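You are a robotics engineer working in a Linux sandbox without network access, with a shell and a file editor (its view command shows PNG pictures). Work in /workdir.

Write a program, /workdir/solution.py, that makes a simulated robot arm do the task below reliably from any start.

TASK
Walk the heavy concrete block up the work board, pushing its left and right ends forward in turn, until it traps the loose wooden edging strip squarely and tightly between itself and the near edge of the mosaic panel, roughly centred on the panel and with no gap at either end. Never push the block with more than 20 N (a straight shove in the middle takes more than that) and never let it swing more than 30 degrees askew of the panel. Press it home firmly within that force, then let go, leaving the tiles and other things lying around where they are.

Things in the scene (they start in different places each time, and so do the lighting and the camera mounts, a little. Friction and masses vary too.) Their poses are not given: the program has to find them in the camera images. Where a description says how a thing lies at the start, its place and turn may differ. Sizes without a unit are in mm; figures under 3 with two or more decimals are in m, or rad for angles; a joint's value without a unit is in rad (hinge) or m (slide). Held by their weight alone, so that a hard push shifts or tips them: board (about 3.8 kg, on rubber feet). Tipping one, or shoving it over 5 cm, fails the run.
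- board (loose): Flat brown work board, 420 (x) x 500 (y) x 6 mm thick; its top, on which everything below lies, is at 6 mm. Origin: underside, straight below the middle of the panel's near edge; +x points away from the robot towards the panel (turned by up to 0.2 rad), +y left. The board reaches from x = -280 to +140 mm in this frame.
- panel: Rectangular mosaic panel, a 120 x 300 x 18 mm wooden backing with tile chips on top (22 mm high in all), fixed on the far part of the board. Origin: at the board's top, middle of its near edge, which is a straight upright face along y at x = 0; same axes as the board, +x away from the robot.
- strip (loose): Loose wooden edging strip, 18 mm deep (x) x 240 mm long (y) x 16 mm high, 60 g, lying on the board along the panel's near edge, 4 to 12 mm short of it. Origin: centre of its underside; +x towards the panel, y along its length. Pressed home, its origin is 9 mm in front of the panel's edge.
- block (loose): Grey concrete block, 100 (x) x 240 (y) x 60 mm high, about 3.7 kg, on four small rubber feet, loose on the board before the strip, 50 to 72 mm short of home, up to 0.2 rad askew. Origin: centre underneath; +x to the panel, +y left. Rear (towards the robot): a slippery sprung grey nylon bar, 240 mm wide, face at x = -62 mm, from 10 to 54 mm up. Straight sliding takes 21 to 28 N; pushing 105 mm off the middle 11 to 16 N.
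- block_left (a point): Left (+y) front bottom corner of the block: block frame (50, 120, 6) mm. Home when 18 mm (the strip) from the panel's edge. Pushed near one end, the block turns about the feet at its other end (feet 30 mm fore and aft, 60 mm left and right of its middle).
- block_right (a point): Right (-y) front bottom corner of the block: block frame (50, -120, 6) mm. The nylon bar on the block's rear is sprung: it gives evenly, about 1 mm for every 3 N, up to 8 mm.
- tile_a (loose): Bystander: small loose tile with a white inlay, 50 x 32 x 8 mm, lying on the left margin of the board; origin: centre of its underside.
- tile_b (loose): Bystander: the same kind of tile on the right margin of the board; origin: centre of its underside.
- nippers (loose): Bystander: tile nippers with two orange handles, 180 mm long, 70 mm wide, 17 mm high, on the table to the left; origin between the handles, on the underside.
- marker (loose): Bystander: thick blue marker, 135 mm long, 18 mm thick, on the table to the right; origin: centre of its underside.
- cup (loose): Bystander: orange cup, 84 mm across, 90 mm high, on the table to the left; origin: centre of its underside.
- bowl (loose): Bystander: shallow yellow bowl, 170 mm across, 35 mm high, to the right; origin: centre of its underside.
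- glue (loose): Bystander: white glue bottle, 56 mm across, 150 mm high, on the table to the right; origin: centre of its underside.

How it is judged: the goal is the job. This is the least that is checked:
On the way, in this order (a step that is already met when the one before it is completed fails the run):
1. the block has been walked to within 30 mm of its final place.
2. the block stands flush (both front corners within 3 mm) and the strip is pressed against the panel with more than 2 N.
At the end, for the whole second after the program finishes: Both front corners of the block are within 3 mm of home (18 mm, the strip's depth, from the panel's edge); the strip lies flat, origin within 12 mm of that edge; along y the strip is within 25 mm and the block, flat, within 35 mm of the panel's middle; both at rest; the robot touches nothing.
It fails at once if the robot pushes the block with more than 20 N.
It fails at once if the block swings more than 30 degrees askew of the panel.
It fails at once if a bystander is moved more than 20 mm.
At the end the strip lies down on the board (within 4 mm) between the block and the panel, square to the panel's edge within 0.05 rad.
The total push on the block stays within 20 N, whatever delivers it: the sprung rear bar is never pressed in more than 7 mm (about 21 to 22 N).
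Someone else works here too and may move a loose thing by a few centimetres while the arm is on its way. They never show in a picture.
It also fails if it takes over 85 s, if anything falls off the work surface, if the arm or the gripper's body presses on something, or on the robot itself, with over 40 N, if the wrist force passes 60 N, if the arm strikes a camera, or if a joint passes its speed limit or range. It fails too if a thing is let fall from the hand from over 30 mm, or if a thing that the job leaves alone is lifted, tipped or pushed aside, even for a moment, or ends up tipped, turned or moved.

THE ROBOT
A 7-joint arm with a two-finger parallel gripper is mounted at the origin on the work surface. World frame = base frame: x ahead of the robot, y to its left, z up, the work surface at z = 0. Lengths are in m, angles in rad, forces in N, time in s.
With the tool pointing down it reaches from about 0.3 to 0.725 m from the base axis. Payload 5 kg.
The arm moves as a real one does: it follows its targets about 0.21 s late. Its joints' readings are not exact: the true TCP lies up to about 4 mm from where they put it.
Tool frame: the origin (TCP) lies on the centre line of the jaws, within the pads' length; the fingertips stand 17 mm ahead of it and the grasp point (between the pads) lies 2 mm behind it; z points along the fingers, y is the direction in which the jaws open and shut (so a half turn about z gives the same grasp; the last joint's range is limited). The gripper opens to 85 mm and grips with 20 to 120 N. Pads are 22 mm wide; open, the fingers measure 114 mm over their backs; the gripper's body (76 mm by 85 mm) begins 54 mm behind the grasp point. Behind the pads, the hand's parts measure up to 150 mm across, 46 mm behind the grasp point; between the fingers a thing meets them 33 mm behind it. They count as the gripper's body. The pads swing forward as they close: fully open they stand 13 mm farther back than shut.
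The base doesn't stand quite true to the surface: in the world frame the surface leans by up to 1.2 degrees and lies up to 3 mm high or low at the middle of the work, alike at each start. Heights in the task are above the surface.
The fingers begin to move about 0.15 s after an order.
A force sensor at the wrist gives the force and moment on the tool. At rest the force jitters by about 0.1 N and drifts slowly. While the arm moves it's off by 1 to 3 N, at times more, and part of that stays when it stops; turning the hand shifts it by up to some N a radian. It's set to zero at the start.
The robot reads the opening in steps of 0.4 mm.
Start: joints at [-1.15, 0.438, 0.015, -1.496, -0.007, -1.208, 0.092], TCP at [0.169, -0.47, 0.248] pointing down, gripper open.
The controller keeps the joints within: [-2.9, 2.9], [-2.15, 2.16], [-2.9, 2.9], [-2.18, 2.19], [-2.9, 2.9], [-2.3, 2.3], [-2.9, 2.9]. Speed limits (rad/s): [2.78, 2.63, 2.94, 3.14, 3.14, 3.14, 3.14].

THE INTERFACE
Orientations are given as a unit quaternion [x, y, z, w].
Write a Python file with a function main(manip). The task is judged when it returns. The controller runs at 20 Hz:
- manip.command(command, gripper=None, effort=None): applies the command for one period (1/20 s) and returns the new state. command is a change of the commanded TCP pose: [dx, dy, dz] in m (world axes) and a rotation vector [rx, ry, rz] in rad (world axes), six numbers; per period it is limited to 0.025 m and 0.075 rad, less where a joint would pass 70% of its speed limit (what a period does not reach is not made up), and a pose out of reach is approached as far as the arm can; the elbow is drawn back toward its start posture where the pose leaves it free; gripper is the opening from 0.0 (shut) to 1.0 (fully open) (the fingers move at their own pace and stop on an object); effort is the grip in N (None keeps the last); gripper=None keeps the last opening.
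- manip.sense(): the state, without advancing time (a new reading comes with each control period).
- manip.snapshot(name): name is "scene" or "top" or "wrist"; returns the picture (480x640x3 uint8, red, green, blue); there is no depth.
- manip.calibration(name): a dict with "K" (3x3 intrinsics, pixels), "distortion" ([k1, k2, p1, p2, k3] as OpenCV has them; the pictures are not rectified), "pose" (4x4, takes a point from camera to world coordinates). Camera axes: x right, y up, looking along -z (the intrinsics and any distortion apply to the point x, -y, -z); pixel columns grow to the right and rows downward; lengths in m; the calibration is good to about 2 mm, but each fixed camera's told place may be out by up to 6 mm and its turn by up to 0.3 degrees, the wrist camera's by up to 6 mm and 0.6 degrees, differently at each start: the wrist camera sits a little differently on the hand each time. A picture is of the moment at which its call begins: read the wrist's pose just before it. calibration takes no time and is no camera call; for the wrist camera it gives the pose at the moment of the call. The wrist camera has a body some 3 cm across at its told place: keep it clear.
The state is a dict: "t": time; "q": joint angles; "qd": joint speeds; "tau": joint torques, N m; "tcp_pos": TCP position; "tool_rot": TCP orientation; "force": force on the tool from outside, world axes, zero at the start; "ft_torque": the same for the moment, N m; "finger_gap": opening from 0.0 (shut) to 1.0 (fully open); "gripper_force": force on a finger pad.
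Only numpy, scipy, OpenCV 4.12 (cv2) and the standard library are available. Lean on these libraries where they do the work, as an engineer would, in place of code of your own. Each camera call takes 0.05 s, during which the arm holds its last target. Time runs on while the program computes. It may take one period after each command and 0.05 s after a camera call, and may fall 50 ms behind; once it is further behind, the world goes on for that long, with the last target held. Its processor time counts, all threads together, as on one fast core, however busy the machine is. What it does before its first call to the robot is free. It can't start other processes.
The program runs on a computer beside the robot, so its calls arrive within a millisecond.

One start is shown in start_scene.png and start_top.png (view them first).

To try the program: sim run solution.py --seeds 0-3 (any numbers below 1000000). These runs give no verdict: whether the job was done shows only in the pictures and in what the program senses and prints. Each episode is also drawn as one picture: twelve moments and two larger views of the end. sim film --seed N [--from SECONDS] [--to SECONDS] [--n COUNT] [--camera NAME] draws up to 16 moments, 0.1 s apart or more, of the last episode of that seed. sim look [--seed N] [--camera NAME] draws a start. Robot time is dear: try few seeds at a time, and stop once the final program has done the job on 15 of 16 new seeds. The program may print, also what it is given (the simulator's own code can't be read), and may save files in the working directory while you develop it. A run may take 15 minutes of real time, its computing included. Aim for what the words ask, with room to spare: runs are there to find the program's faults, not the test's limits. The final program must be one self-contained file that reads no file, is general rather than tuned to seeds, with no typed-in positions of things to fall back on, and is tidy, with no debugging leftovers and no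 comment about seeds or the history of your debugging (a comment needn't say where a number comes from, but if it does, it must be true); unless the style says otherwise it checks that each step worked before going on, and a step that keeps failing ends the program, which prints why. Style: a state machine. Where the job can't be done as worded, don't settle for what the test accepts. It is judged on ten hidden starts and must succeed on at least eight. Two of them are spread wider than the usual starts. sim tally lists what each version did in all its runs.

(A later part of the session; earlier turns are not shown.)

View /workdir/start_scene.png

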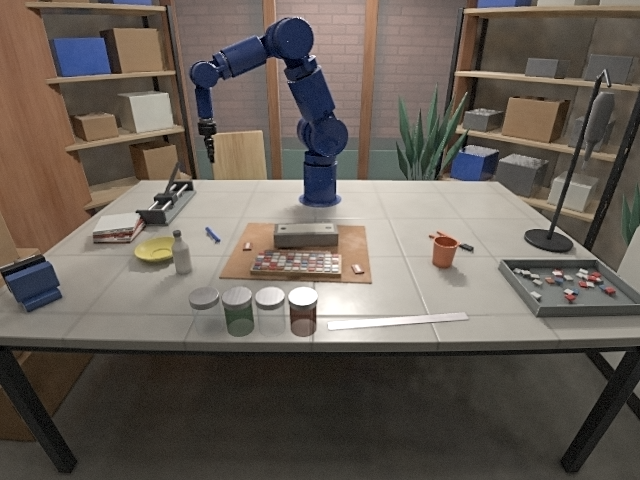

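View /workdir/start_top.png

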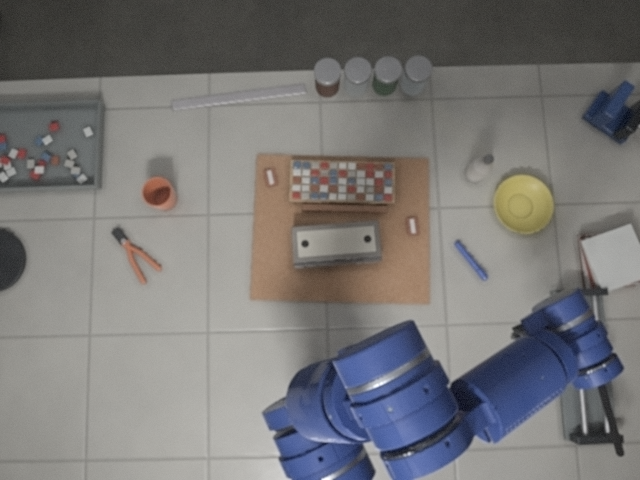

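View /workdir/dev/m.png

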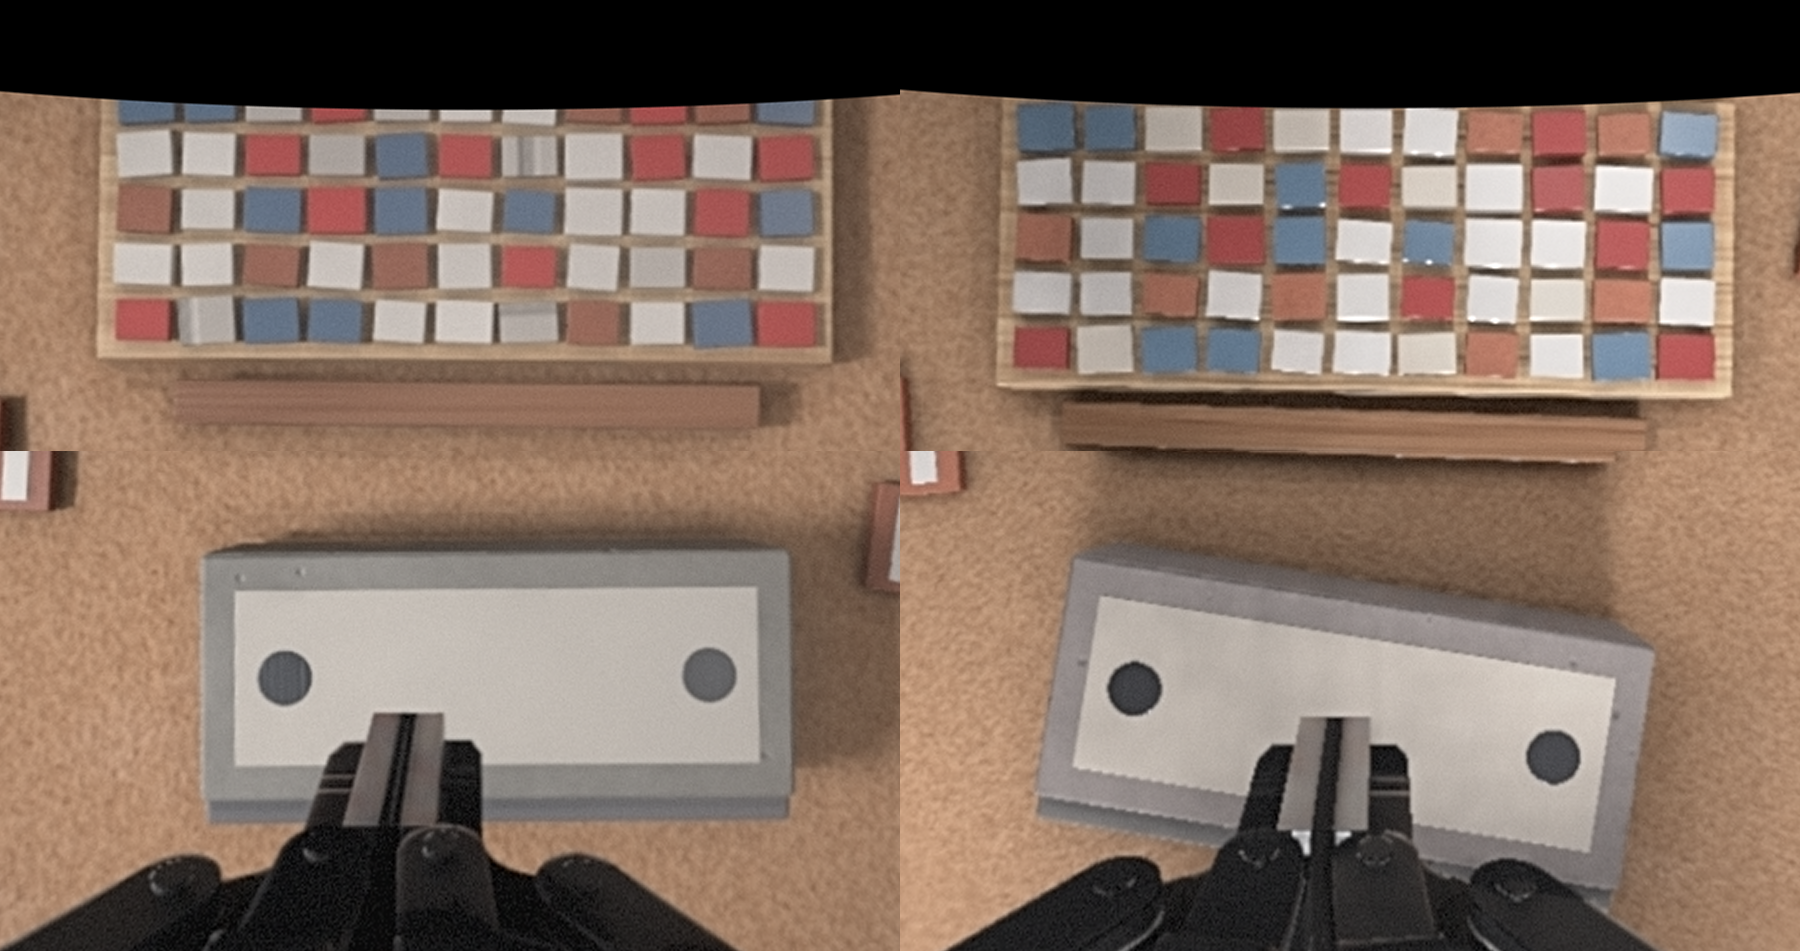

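```bash
cd /workdir; for s in $(seq 7 30); do sim look --seed $s --camera top >/dev/null; done; cd dev; cat > spread.py <<'E'
import cv2,numpy as np,pickle
from probe2 import back
log,pics,o,a=pickle.load(open('p2_5961.pkl','rb'));c=pics[0][2]
I=[]
for s in range(1,31):
    i=cv2.imread(f'../pics/look_{s}.png');I.append(i[90:370,150:500])
    lab=cv2.cvtColor(cv2.GaussianBlur(i,(5,5),0),cv2.COLOR_BGR2HSV)
    mk=((lab[...,0]<20)&(lab[...,1]>60)).astype(np.uint8)
    mk=cv2.morphologyEx(mk,cv2.MORPH_OPEN,np.ones((3,3)))
    ct=max(cv2.findContours(mk,0,1)[0],key=cv2.contourArea)
    (cx,cy),(w,h),a=cv2.minAreaRect(np.float32(back(c,ct.reshape(-1,2),.006)[:,:2]))
    print(s,np.round([cx,cy,w,h,np.radians((a+45)%90-45)],3))
cv2.imwrite('m.png',np.vstack([np.hstack(I[6+k*6:12+k*6]) for k in range(4)]))
# arm geometry
from scipy.optimize import least_squares
from scipy.spatial.transform import Rotation as R
L=log[::8];Q=np.array([l[2]['q'] for l in L]);P=np.array([l[2]['tcp_pos'] for l in L])
import itertools
for sg in itertools.product([1,-1],repeat=3):
    r2=R.from_euler('ZY',Q[:,:2]*[1,sg[0]]);r4=r2*R.from_euler('ZY',Q[:,2:4]*[1,sg[1]]);r6=r4*R.from_euler('ZY',Q[:,4:6]*[1,sg[2]])
    A=np.stack([np.tile([0,0,1.],(len(Q),1))]+[r.apply([0,0,1]) for r in (r2,r4,r6)],-1).reshape(-1,4)
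    x,res,*_=np.linalg.lstsq(A,P.ravel(),rcond=None);print(sg,x,res)
E
python3 spread.py
```

View /workdir/dev/m.png

```text
1 [0.596 0.13  0.415 0.498 0.18 ]
2 [ 0.549  0.002  0.497  0.42  -0.198]
3 [ 0.569 -0.063  0.497  0.419 -0.014]
4 [ 0.621  0.083  0.492  0.416 -0.205]
5 [ 0.62   0.07   0.501  0.42  -0.096]
6 [ 0.64   0.066  0.499  0.417 -0.078]
7 [ 0.507  0.074  0.497  0.42  -0.155]
8 [0.579 0.037 0.425 0.5   0.07 ]
9 [ 0.566 -0.105  0.417  0.496  0.114]
10 [ 0.624 -0.002  0.497  0.421 -0.189]
11 [ 0.624 -0.033  0.492  0.416 -0.2  ]
12 [ 0.646  0.12   0.506  0.421 -0.157]
13 [ 0.647  0.128  0.495  0.417 -0.103]
14 [0.579 0.021 0.424 0.502 0.101]
15 [ 0.579 -0.059  0.496  0.417 -0.214]
16 [ 0.468  0.093  0.493  0.415 -0.059]
17 [ 0.535 -0.096  0.501  0.422 -0.093]
18 [ 0.663 -0.033  0.496  0.422 -0.211]
19 [ 0.477  0.105  0.493  0.416 -0.196]
20 [ 0.548 -0.094  0.493  0.417 -0.011]
21 [ 0.576  0.133  0.503  0.423 -0.167]
22 [ 0.526 -0.014  0.422  0.506  0.051]
23 [ 0.531  0.031  0.493  0.416 -0.196]
24 [ 0.518  0.074  0.498  0.423 -0.042]
25 [ 0.614 -0.156  0.493  0.413 -0.044]
26 [0.619 0.052 0.418 0.496 0.043]
27 [ 0.545 -0.116  0.497  0.418 -0.109]
28 [ 0.498  0.115  0.493  0.419 -0.212]
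29 [ 0.587  0.032  0.503  0.428 -0.09 ]
30 [ 0.553 -0.017  0.423  0.502  0.046]
(1, 1, 1) [-0.1169  0.2093 -0.1178 -0.3134] [0.9421]
(1, 1, -1) [-0.3275  0.4739 -0.4091  0.227 ] [0.7985]
(1, -1, 1) [ 0.1071  0.4053  0.4924 -0.059 ] [0.251]
(1, -1, -1) [0.8159 0.2783 0.3573 0.6949] [0.1245]
(-1, 1, 1) [-0.8569 -0.3537 -0.191  -1.1951] [0.7632]
(-1, 1, -1) [ 0.2469 -0.6479 -0.7103  0.3635] [0.6081]
(-1, -1, 1) [ 0.4539 -0.3771  0.4117 -0.1418] [1.1559]
(-1, -1, -1) [ 0.7813 -1.0397  0.3744 -0.3975] [1.0987]
```

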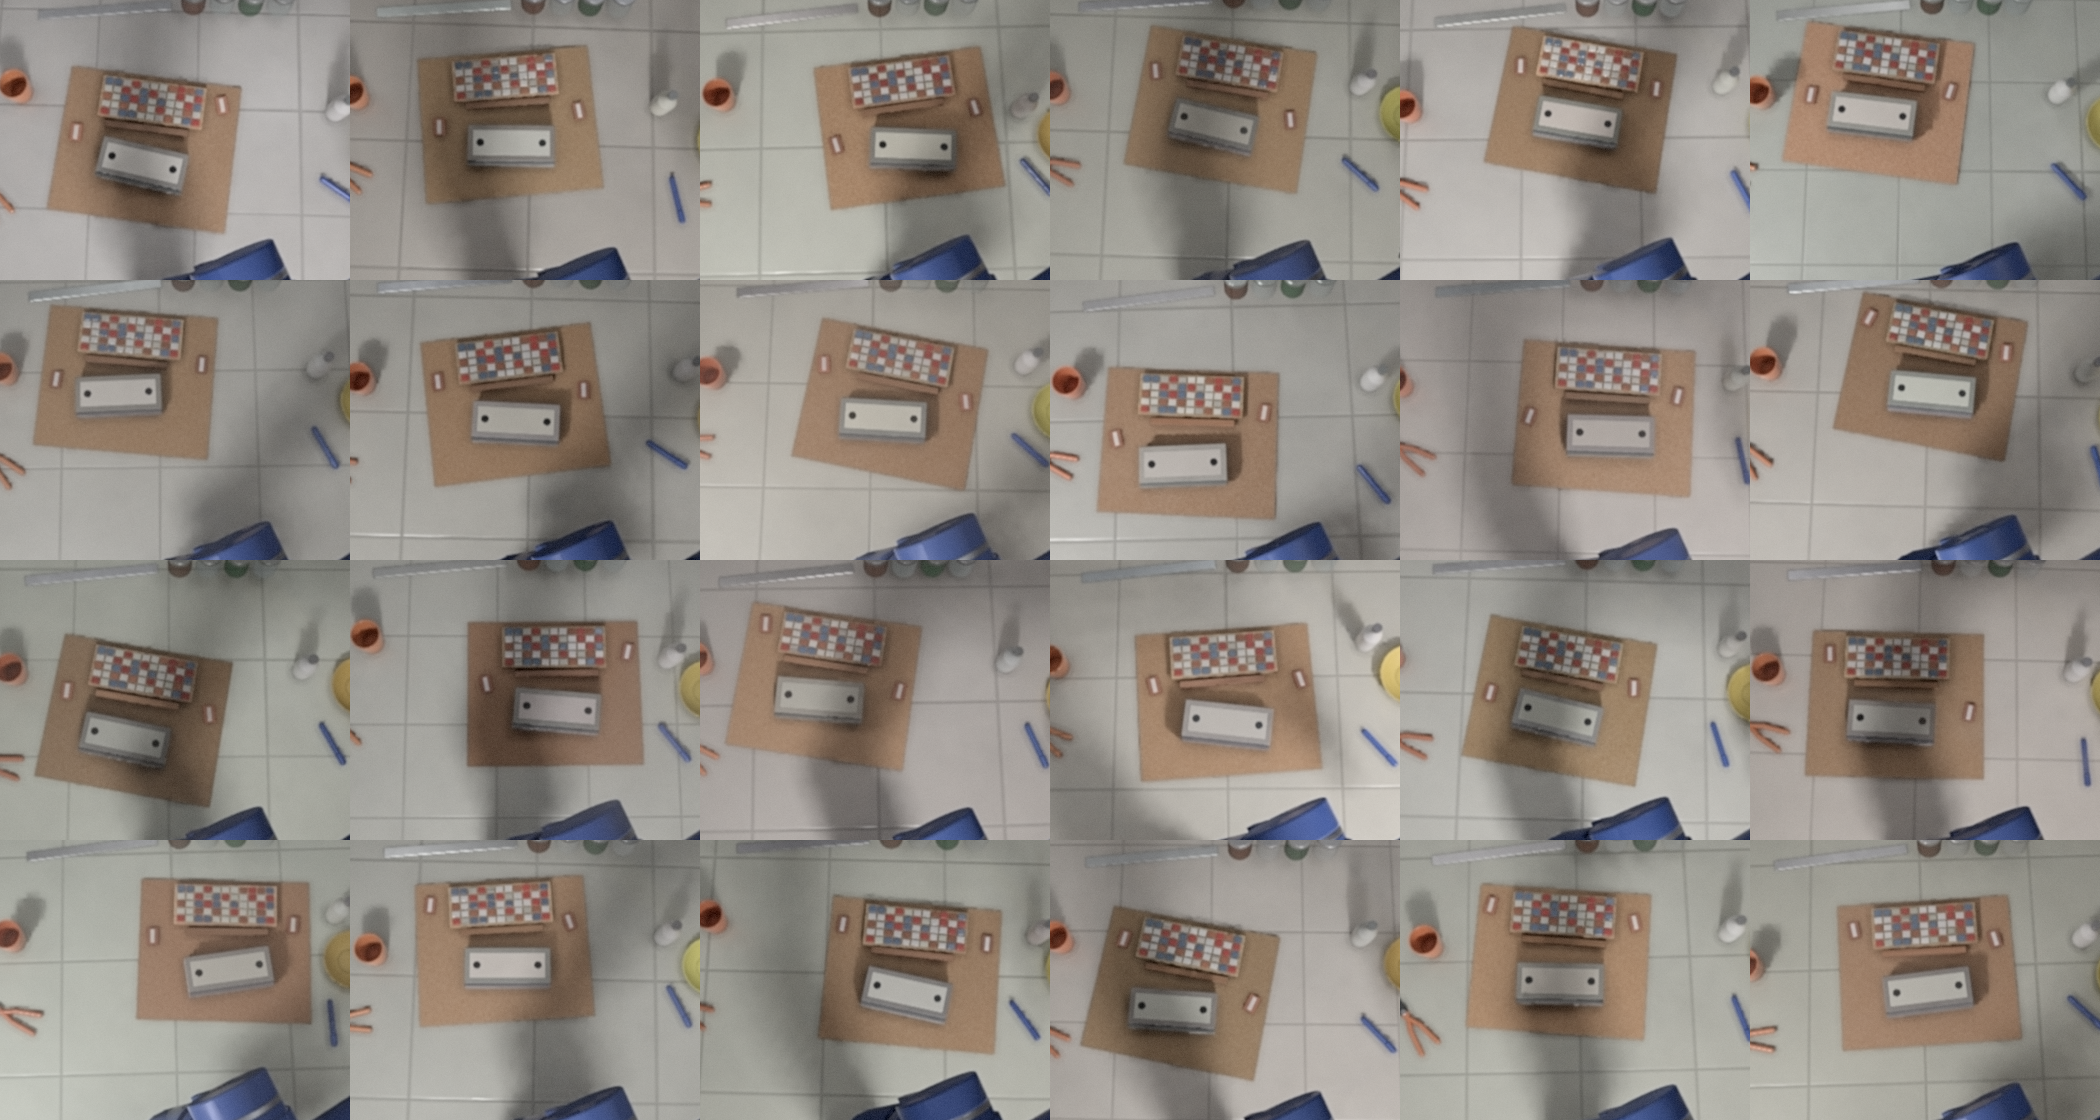

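```bash
cd /workdir/dev; cat > kin.py <<'E'
import numpy as np,pickle,itertools
from scipy.spatial.transform import Rotation as R
log=pickle.load(open('p2_5961.pkl','rb'))[0]+pickle.load(open('p2_5568.pkl','rb'))[0]
L=log[::8];Q=np.array([l[2]['q'] for l in L]);P=np.array([l[2]['tcp_pos'] for l in L])
o=[]
for sg in itertools.product([1,-1],repeat=6):
    q=Q[:,:6]*sg
    r2=R.from_euler('ZY',q[:,:2]);r4=r2*R.from_euler('ZY',q[:,2:4]);r6=r4*R.from_euler('ZY',q[:,4:6])
    A=np.stack([np.tile([0,0,1.],(len(Q),1))]+[r.apply([0,0,1]) for r in (r2,r4,r6)],-1).reshape(-1,4)
    x,res,*_=np.linalg.lstsq(A,P.ravel(),rcond=None);o.append((res[0],sg,x))
o.sort(key=lambda t:t[0]);print(o[:3])
E
python3 kin.py
```

```text
[(np.float64(0.2129970178395555), (1, 1, 1, -1, 1, -1), array([0.80275163, 0.27248907, 0.35855166, 0.67139366])), (np.float64(0.5143233095520134), (1, 1, 1, -1, -1, -1), array([0.26280781, 0.35380037, 0.41181875, 0.16076548])), (np.float64(0.533151413397175), (1, 1, 1, -1, 1, 1), array([ 0.16827433,  0.3589631 ,  0.52017085, -0.05998285]))]
```

```bash
cd /workdir/dev; cat > kin.py <<'E'
import numpy as np,pickle,itertools
from scipy.spatial.transform import Rotation as R
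np.set_printoptions(precision=4,suppress=True)
log=pickle.load(open('p2_5961.pkl','rb'))[0]+pickle.load(open('p2_5568.pkl','rb'))[0]
L=log[::4];Q=np.array([l[2]['q'] for l in L]);P=np.array([l[2]['tcp_pos'] for l in L]);O=R.from_quat([l[2]['tool_rot'] for l in L])
def chain(q):
    r=[R.identity(len(q))]
    for k,a in enumerate('zyzyzyz'): r.append(r[-1]*R.from_euler(a,q[:,k]))
    return r
o=[]
for sg in itertools.product([1,-1],repeat=7):
    d=chain(Q*sg)[-1].inv()*O
    o.append(((d*d[0].inv()).magnitude().max(),sg,d[0].as_rotvec()))
o.sort(key=lambda t:t[0]);print(o[:2]);sg=o[0][1]
r=chain(Q*sg)
A=np.concatenate([r[k].as_matrix() for k in (0,2,3,4,5,6,7)],-1).reshape(-1,21)
x=np.linalg.lstsq(A,P.ravel(),rcond=1e-6)[0];print(x.reshape(-1,3),np.abs(A@x-P.ravel()).max())
E
python3 kin.py
```

```text
[(np.float64(5.807337859967557e-16), (1, 1, 1, -1, 1, -1, 1), array([0.    , 0.    , 3.1411])), (np.float64(0.36904671809451073), (1, -1, 1, 1, 1, 1, 1), array([ 0.0041, -0.    ,  3.1411]))]
[[ 0.      0.      0.331 ]
 [-0.      0.0998  0.2101]
 [ 0.     -0.0413  0.2101]
 [-0.     -0.0413  0.1704]
 [ 0.     -0.0299  0.1704]
 [ 0.     -0.0299  0.1709]
 [ 0.      0.      0.1709]] 1.2212453270876722e-15
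```

```bash
cd /workdir/dev; cat > vision.py <<'E'
"""Walk the concrete block up the board until it clamps the strip against the mosaic panel.

The top camera finds the board, the wrist camera measures panel, strip and block, and the shut
fingers push the two ends of the block's sprung bar in turn under a force guard.
Units are m, rad, N and s. The board frame has its origin on the board's top, at the middle of the
panel's near edge; a block pose is (x, y, yaw) in that frame; side is +1 (left) or -1 (right).
"""
import itertools
from collections import deque

import cv2
import numpy as np
from scipy.optimize import least_squares
from scipy.spatial.transform import Rotation

# Board, panel and strip
BOARD_TOP = 0.006
BOARD_X, BOARD_HALF_Y = (-0.280, 0.140), 0.250
CHIP_TOP = 0.022
CHIP_HALF = (0.0092, 0.011)
CHIP_CENTRES = [(0.060 + 0.0224 * row, 0.026 * col) for row in range(-2, 3) for col in range(-5, 6)]
STRIP_DEPTH, STRIP_HALF_Y, STRIP_TOP = 0.018, 0.120, 0.016

# Block
BLOCK_HALF = (0.050, 0.120)
BLOCK_TOP = 0.060
PLATE_HALF = (0.036, 0.106)
DOT_Y, DOT_RADIUS = 0.086, 0.011


class StepFailed(Exception):
    """A step did not have the expected result."""


# ---------------------------------------------------------------- geometry

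def frame(position, rotation):
    matrix = np.eye(4)
    matrix[:3, :3], matrix[:3, 3] = rotation.as_matrix(), position
    return matrix


def flat_frame(pose):
    x, y, yaw = pose
    c, s = np.cos(yaw), np.sin(yaw)
    return np.array([[c, -s, 0, x], [s, c, 0, y], [0, 0, 1, 0], [0, 0, 0, 1]])


def carry(matrix, points):
    return np.asarray(points, float) @ matrix[:3, :3].T + matrix[:3, 3]


# ---------------------------------------------------------------- vision

class Picture:
    """One camera picture with its calibration; `clear` marks the pixels that may be used."""

    def __init__(self, image, calibration):
        self.image = image.astype(np.float32)
        self.intrinsics = np.asarray(calibration["K"], float)
        self.distortion = np.asarray(calibration["distortion"], float)
        self.from_world = np.diag([1.0, -1.0, -1.0, 1.0]) @ np.linalg.inv(calibration["pose"])
        self.clear = np.ones(image.shape[:2], np.uint8)

    def project(self, place, points):
        """Pixels of points given in the frame `place`."""
        seen = carry(self.from_world @ place, points)
        x, y = seen[..., 0] / seen[..., 2], seen[..., 1] / seen[..., 2]
        k1, k2, p1, p2, k3 = self.distortion
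        r2 = np.minimum(x * x + y * y, 2.0)
        radial = 1 + r2 * (k1 + r2 * (k2 + r2 * k3))
        bent = np.stack([x * radial + 2 * p1 * x * y + p2 * (r2 + 2 * x * x),
                         y * radial + 2 * p2 * x * y + p1 * (r2 + 2 * y * y)], -1)
        return bent * np.diag(self.intrinsics)[:2] + self.intrinsics[:2, 2]

    def sample(self, place, points):
        """Colours at a 2-D array of points, and whether each is in view."""
        pixels = self.project(place, points).astype(np.float32)
        colours = cv2.remap(self.image, pixels, None, cv2.INTER_LINEAR, borderMode=cv2.BORDER_REPLICATE)
        return colours, cv2.remap(self.clear, pixels, None, cv2.INTER_NEAREST) > 0

    def hide(self, place, outline):
        cv2.fillPoly(self.clear, [np.int32(self.project(place, outline))], 0)


class PlanView:
    """A picture resampled on a level plane of the frame `place`; rows run along x, columns along y."""

    def __init__(self, picture, place, height, x_range, y_range, cell):
        self.cell = cell
        self.xs, self.ys = np.arange(*x_range, cell), np.arange(*y_range, cell)
        x, y = np.meshgrid(self.xs, self.ys, indexing="ij")
        colours, self.valid = picture.sample(place, np.stack([x, y, np.full_like(x, height)], -1))
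        if self.valid.mean() < 0.2:
            raise StepFailed("the work is out of the camera's view")
        red, green, blue = cv2.split(cv2.GaussianBlur(colours, (3, 3), 0))
        self.light = red + green + blue + 1
        self.warmth, self.redness = (red - blue) / self.light, (red - green) / self.light

    def greyness(self):
        """From -1 on brown things to +1 on grey, white or blue ones."""
        brown = np.percentile(self.warmth[self.valid], 85)
        return np.clip((0.55 - self.warmth / max(brown, 0.08)) * 5, -1, 1)

    def match(self, feature, pattern, half_size, yaws):
        """Pose (x, y, yaw) at which pattern(x, y) best agrees with `feature`, and the agreement."""
        feature = np.float32(feature * self.valid)
        half = np.ceil(np.array(half_size) / self.cell).astype(int)
        feature = cv2.copyMakeBorder(feature, half[0], half[0], half[1], half[1], cv2.BORDER_CONSTANT)
        x, y = np.mgrid[-half[0]:half[0] + 1, -half[1]:half[1] + 1] * self.cell
        best_score, best_pose = -np.inf, None
        for yaw in yaws:
            c, s = np.cos(yaw), np.sin(yaw)
            template = np.float32(pattern(c * x + s * y, c * y - s * x))
            scores = cv2.matchTemplate(feature, template, cv2.TM_CCORR) / np.abs(template).sum()
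            _, score, _, (col, row) = cv2.minMaxLoc(scores)
            if score > best_score:
                best_score, best_pose = score, np.array([self.xs[row], self.ys[col], yaw])
        return best_pose, best_score


def inside(x, y, half, grow=0.0):
    return 1.0 * ((np.abs(x) < half[0] + grow) & (np.abs(y) < half[1] + grow))


def board_pattern(x, y):
    half = (np.ptp(BOARD_X) / 2, BOARD_HALF_Y)
    return 2 * inside(x, y, half) - inside(x, y, half, 0.03) - inside(x, y, half, -0.04)


def panel_pattern(x, y):
    pitch = np.abs(np.subtract(CHIP_CENTRES[0], CHIP_CENTRES[12]))
    field = inside(x, y, pitch * (2.5, 5.5))
    chips = field * inside((x + pitch[0] / 2) % pitch[0] - pitch[0] / 2,
                           (y + pitch[1] / 2) % pitch[1] - pitch[1] / 2, CHIP_HALF)
    return 2 * chips - inside(x, y, pitch * (2.5, 5.5), 0.012)


def block_pattern(x, y):
    dots = np.hypot(x, np.abs(y) - DOT_Y) < DOT_RADIUS
    return 2.0 * inside(x, y, PLATE_HALF) - inside(x, y, BLOCK_HALF) - 3.0 * dots


def rectangle_edges(centre, half, height, counts):
    """Rows of (point, outward normal) spread over a rectangle's sides."""
    rows = []
    for axis, sign in itertools.product((0, 1), (1, -1)):
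        for along in np.linspace(-1, 1, 2 * counts[axis] + 1)[1::2]:
            point, normal = np.array([*centre, height]), np.zeros(3)
            point[axis] += sign * half[axis]
            point[1 - axis] += along * half[1 - axis]
            normal[axis] = sign
            rows.append((point, normal))
    return rows


def dot_edges(y):
    normals = [np.array([np.cos(a), np.sin(a), 0]) for a in np.arange(12) * np.pi / 6]
    return [((0, y, BLOCK_TOP) + DOT_RADIUS * n, n) for n in normals]


PANEL_EDGES = np.array([e for c in CHIP_CENTRES for e in rectangle_edges(c, CHIP_HALF, CHIP_TOP, (1, 1))])
BLOCK_EDGES = np.array(rectangle_edges((0, 0), PLATE_HALF, BLOCK_TOP, (20, 7))
                       + dot_edges(DOT_Y) + dot_edges(-DOT_Y))


class EdgeFit:
    """Where a model's edges show in a picture, searched within `reach` of the pose `place`."""

    def __init__(self, picture, place, edges, reach):
        points, normals = edges[:, 0], edges[:, 1]
        steps = np.arange(-reach - 0.001, reach + 0.001, 0.00025)
        lines = points[:, None] + steps[:, None] * normals[:, None]
        tangents = np.cross(normals, (0, 0, 1))[:, None]
        samples = [picture.sample(place, lines + t * tangents) for t in np.linspace(-0.002, 0.002, 5)]
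        profiles = np.mean([colours for colours, _ in samples], 0)
        in_view = np.all([valid for _, valid in samples], (0, 2))
        contrast = np.linalg.norm(profiles[:, 6:] - profiles[:, :-6], axis=2)
        # The first strong peak on the way out is the edge itself; later ones are sides and shadows.
        peaks = (contrast > 0.5 * contrast.max(1, keepdims=True)) & (np.diff(contrast, append=np.inf) < 0)
        first = peaks.argmax(1)
        keep = in_view & peaks.any(1) & (first > 0) & (contrast.max(1) > 12)
        found = (points + steps[first + 3, None] * normals)[keep]
        self.picture, self.points, self.in_view = picture, points[keep], in_view.sum()
        self.pixels = picture.project(place, found)
        along = picture.project(place, found + 0.001 * tangents[keep, 0]) - self.pixels
        across = along[:, ::-1] * (1, -1)
        self.across = across / np.sum(across ** 2, 1, keepdims=True)

    def misses(self, place):
        """Distance in mm of each found edge from the model at `place`."""
        return np.sum((self.picture.project(place, self.points) - self.pixels) * self.across, 1)

    def confirm(self, place, name, least):
        hits = np.sum(np.abs(self.misses(place)) < 1.2)
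        if hits < max(least, 0.5 * self.in_view):
            raise StepFailed(f"the {name} is not recognised ({hits} of {self.in_view} edges fit)")


def find_board(picture):
    """Rough board frame from the top camera."""
    view = PlanView(picture, np.eye(4), BOARD_TOP, (0.1, 1.05), (-0.6, 0.6), 0.005)
    brown = np.clip((view.warmth - np.median(view.warmth) - 0.06) * 30, -1, 1)
    pose, score = view.match(brown, board_pattern, (0.33, 0.35), np.arange(-0.36, 0.37, 0.02))
    if score < 0.5:
        raise StepFailed("the board is not in the top picture")
    board = flat_frame(pose) @ flat_frame((-np.mean(BOARD_X), 0, 0))
    board[2, 3] = BOARD_TOP
    return board


def find_panel_and_block(picture, board):
    """Board frame and block pose from a wrist picture, given a rough board frame."""
    view = PlanView(picture, board, CHIP_TOP, (-0.05, 0.17), (-0.21, 0.21), 0.0015)
    chips = np.maximum(view.greyness(), np.clip((view.redness - 0.18) * 30, -1, 1))
    pose, _ = view.match(chips, panel_pattern, (0.085, 0.165), np.arange(-0.08, 0.081, 0.016))
    board = board @ flat_frame(pose) @ flat_frame((-np.mean(CHIP_CENTRES, 0)[0], 0, 0))

    view = PlanView(picture, board, BLOCK_TOP, (-0.25, -0.005), (-0.2, 0.2), 0.002)
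    grey = view.greyness() > 0
    if not np.any(grey & view.valid):
        raise StepFailed("there is no block before the panel")
    plate = np.percentile(view.light[grey & view.valid], 75)
    pose, _ = view.match(grey * np.clip((view.light / plate - 0.8) * 6, -1, 1), block_pattern,
                         (0.11, 0.135), np.arange(-0.52, 0.53, 0.04))

    def places(p):
        moved = board @ frame(p[:3], Rotation.from_rotvec(p[3:6]))
        return moved, moved @ flat_frame(p[6:])

    def misses(p):
        panel_place, block_place = places(p)
        lean = panel_place[:2, 2] / 0.02
        return np.r_[panel.misses(panel_place), block.misses(block_place), lean]

    p = np.r_[np.zeros(6), pose]
    for reach in (0.005, 0.004, 0.002):
        panel = EdgeFit(picture, places(p)[0], PANEL_EDGES, reach)
        block = EdgeFit(picture, places(p)[1], BLOCK_EDGES, 1.5 * reach)
        p = least_squares(misses, p, loss="cauchy", f_scale=250 * reach, x_scale=0.01, ftol=1e-4).x
    panel.confirm(places(p)[0], "panel", 50)
    block.confirm(places(p)[1], "block", 25)
    return places(p)[0], p[6:]
E
cat > tv.py <<'E'
import pickle,time,vision as V
from vision import *
np.set_printoptions(precision=4,suppress=True)
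out=[]
for f in ('p2_5961','p2_5568'):
    log,pics,o,a=pickle.load(open(f+'.pkl','rb'))
    t=time.process_time();b=find_board(Picture(pics[0][4],pics[0][2]));print(b[:3,3],o,time.process_time()-t)
    for tag,n,c,s,i in pics:
        if n!='wrist' or tag in 'fg':continue
        P=Picture(i,c);T=frame(s['tcp_pos'],Rotation.from_quat(s['tool_rot']))
        if tag=='a':print(np.linalg.inv(T)@c['pose'],c['K'],c['distortion'],P.project(T,[[.011,0,.017]]))
        P.hide(T,[(.02,-.024,.017),(.02,.024,.017),(.02,.03,-.015),(.02,.09,-.03),(-.04,.09,-.03),(-.04,-.09,-.03),(.02,-.09,-.03),(.02,-.03,-.015)])
        t=time.process_time()
        try: B,p=find_panel_and_block(P,b)
        except StepFailed as e: print(tag,e);continue
        print(tag,B[:3,3],Rotation.from_matrix(B[:3,:3]).as_rotvec(),p,round(time.process_time()-t,3))
        if tag in 'ab':
            im=cv2.resize(i*(1)//(2-P.clear[...,None]),None,fx=1.5,fy=1.5)
            for pl,E in((B,PANEL_EDGES),(B@flat_frame(p),BLOCK_EDGES)):
                e=EdgeFit(P,pl,E,.002);print('   rms',np.median(np.abs(e.misses(pl))),len(e.points),e.in_view)
                for q in e.pixels: cv2.circle(im,tuple(np.int32(q*1.5+.75)),1,(0,255,0),-1)
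            for pl,pts in((B,[(0,.15,.018),(0,-.15,.018),(0,0,.018)]),(B@flat_frame(p),[(.05,.12,.06),(.05,-.12,.06),(-.05,.12,.06),(-.05,-.12,.06),(-.062,.12,.054)])):
                for q in P.project(pl,pts): cv2.circle(im,tuple(np.int32(q*1.5+.75)),1,(0,0,255),-1)
            out.append(im)
cv2.imwrite('m.png',np.vstack([np.hstack(out[:2]),np.hstack(out[2:])])[...,::-1])
E
python3 tv.py
```

View /workdir/dev/m.png

```text
[0.6639 0.1425 0.006 ] [0.665  0.1423 0.006 ] 0.05753905000000015
[[ 0.0013  0.9493  0.3143  0.0798]
 [ 1.     -0.0012 -0.0005  0.0088]
 [-0.0001  0.3143 -0.9493 -0.1249]
 [ 0.      0.      0.      1.    ]] [[439.8636   0.     315.9318]
 [  0.     439.8636 240.667 ]
 [  0.       0.       1.    ]] [-0.1119  0.      0.      0.      0.    ] [[290.9002 298.952 ]]
a [0.6627 0.1366 0.0006] [-0.0031  0.0091  0.1713] [-0.1289 -0.0146  0.0177] 0.088
   rms 0.4981231034497046 186 187
   rms 0.2471187873677481 44 44
b [0.6632 0.1359 0.0013] [-0.0041  0.0125  0.1726] [-0.1291 -0.0142  0.0157] 0.084
   rms 0.4959201150010941 131 131
   rms 0.0 37 37
c [0.6636 0.1354 0.0013] [0.0033 0.0092 0.1757] [-0.1285 -0.0136  0.0123] 0.074
d [0.6634 0.1352 0.0002] [-0.0093 -0.001   0.1714] [-0.1292 -0.0172  0.0185] 0.08
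e [0.6639 0.1363 0.0018] [-0.0029  0.013   0.1712] [-0.129  -0.0136  0.0156] 0.085
[ 0.6291 -0.0262  0.006 ] [ 0.6259 -0.0258  0.006 ] 0.052870839999999975
[[ 0.0013  0.9493  0.3143  0.0798]
 [ 1.     -0.0012 -0.0005  0.0088]
 [-0.0001  0.3143 -0.9493 -0.1249]
 [ 0.      0.      0.      1.    ]] [[439.8636   0.     315.9318]
 [  0.     439.8636 240.667 ]
 [  0.       0.       1.    ]] [-0.1119  0.      0.      0.      0.    ] [[290.9005 298.9341]]
a the block is not recognised (17 of 39 edges fit)
b the block is not recognised (21 of 29 edges fit)
c [ 0.6094 -0.029   0.0019] [-0.0129  0.0039 -0.1796] [-0.1345  0.0048 -0.1416] 0.096
d the block is not recognised (19 of 24 edges fit)
e the block is not recognised (7 of 17 edges fit)
Traceback (most recent call last):
  File "/workdir/dev/tv.py", line 25, in <module>
    cv2.imwrite('m.png',np.vstack([np.hstack(out[:2]),np.hstack(out[2:])])[...,::-1])
                                                      ~~~~~~~~~^^^^^^^^^
ValueError: need at least one array to concatenate
```

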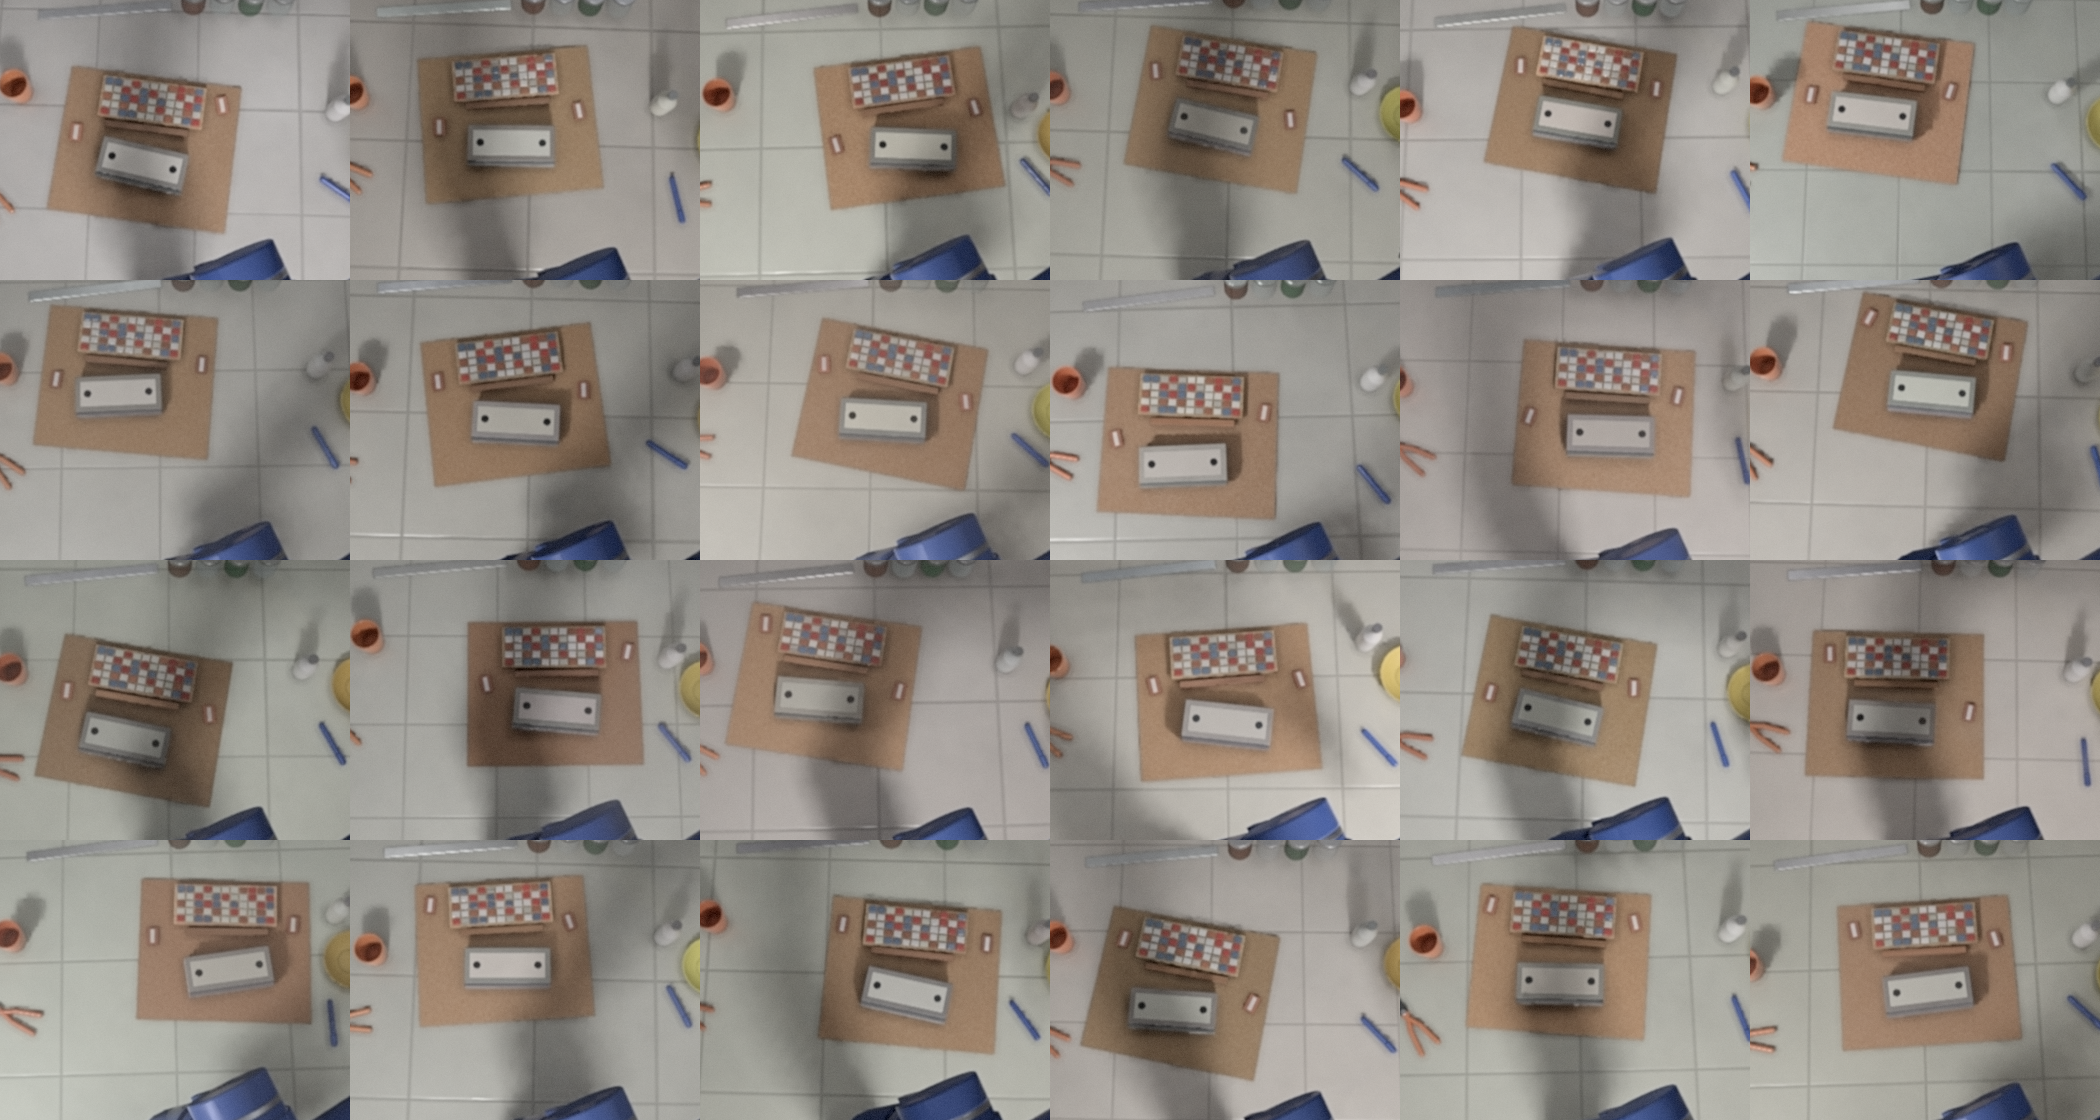

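```bash
cd /workdir/dev; sed -i 's/^for f in (/V.EdgeFit.confirm=lambda *a:0\nfor f in (/' tv.py; python3 tv.py >/dev/null; python3 -c "
import pickle,cv2,numpy as np
o=[]
for f in ('p2_5961','p2_5568'):
    pics=pickle.load(open(f+'.pkl','rb'))[1];o.append(np.hstack([p[4] for p in pics if p[1]!='wrist']))
cv2.imwrite('s.png',np.vstack(o)[...,::-1])"
```

View /workdir/dev/m.png

View /workdir/dev/s.png

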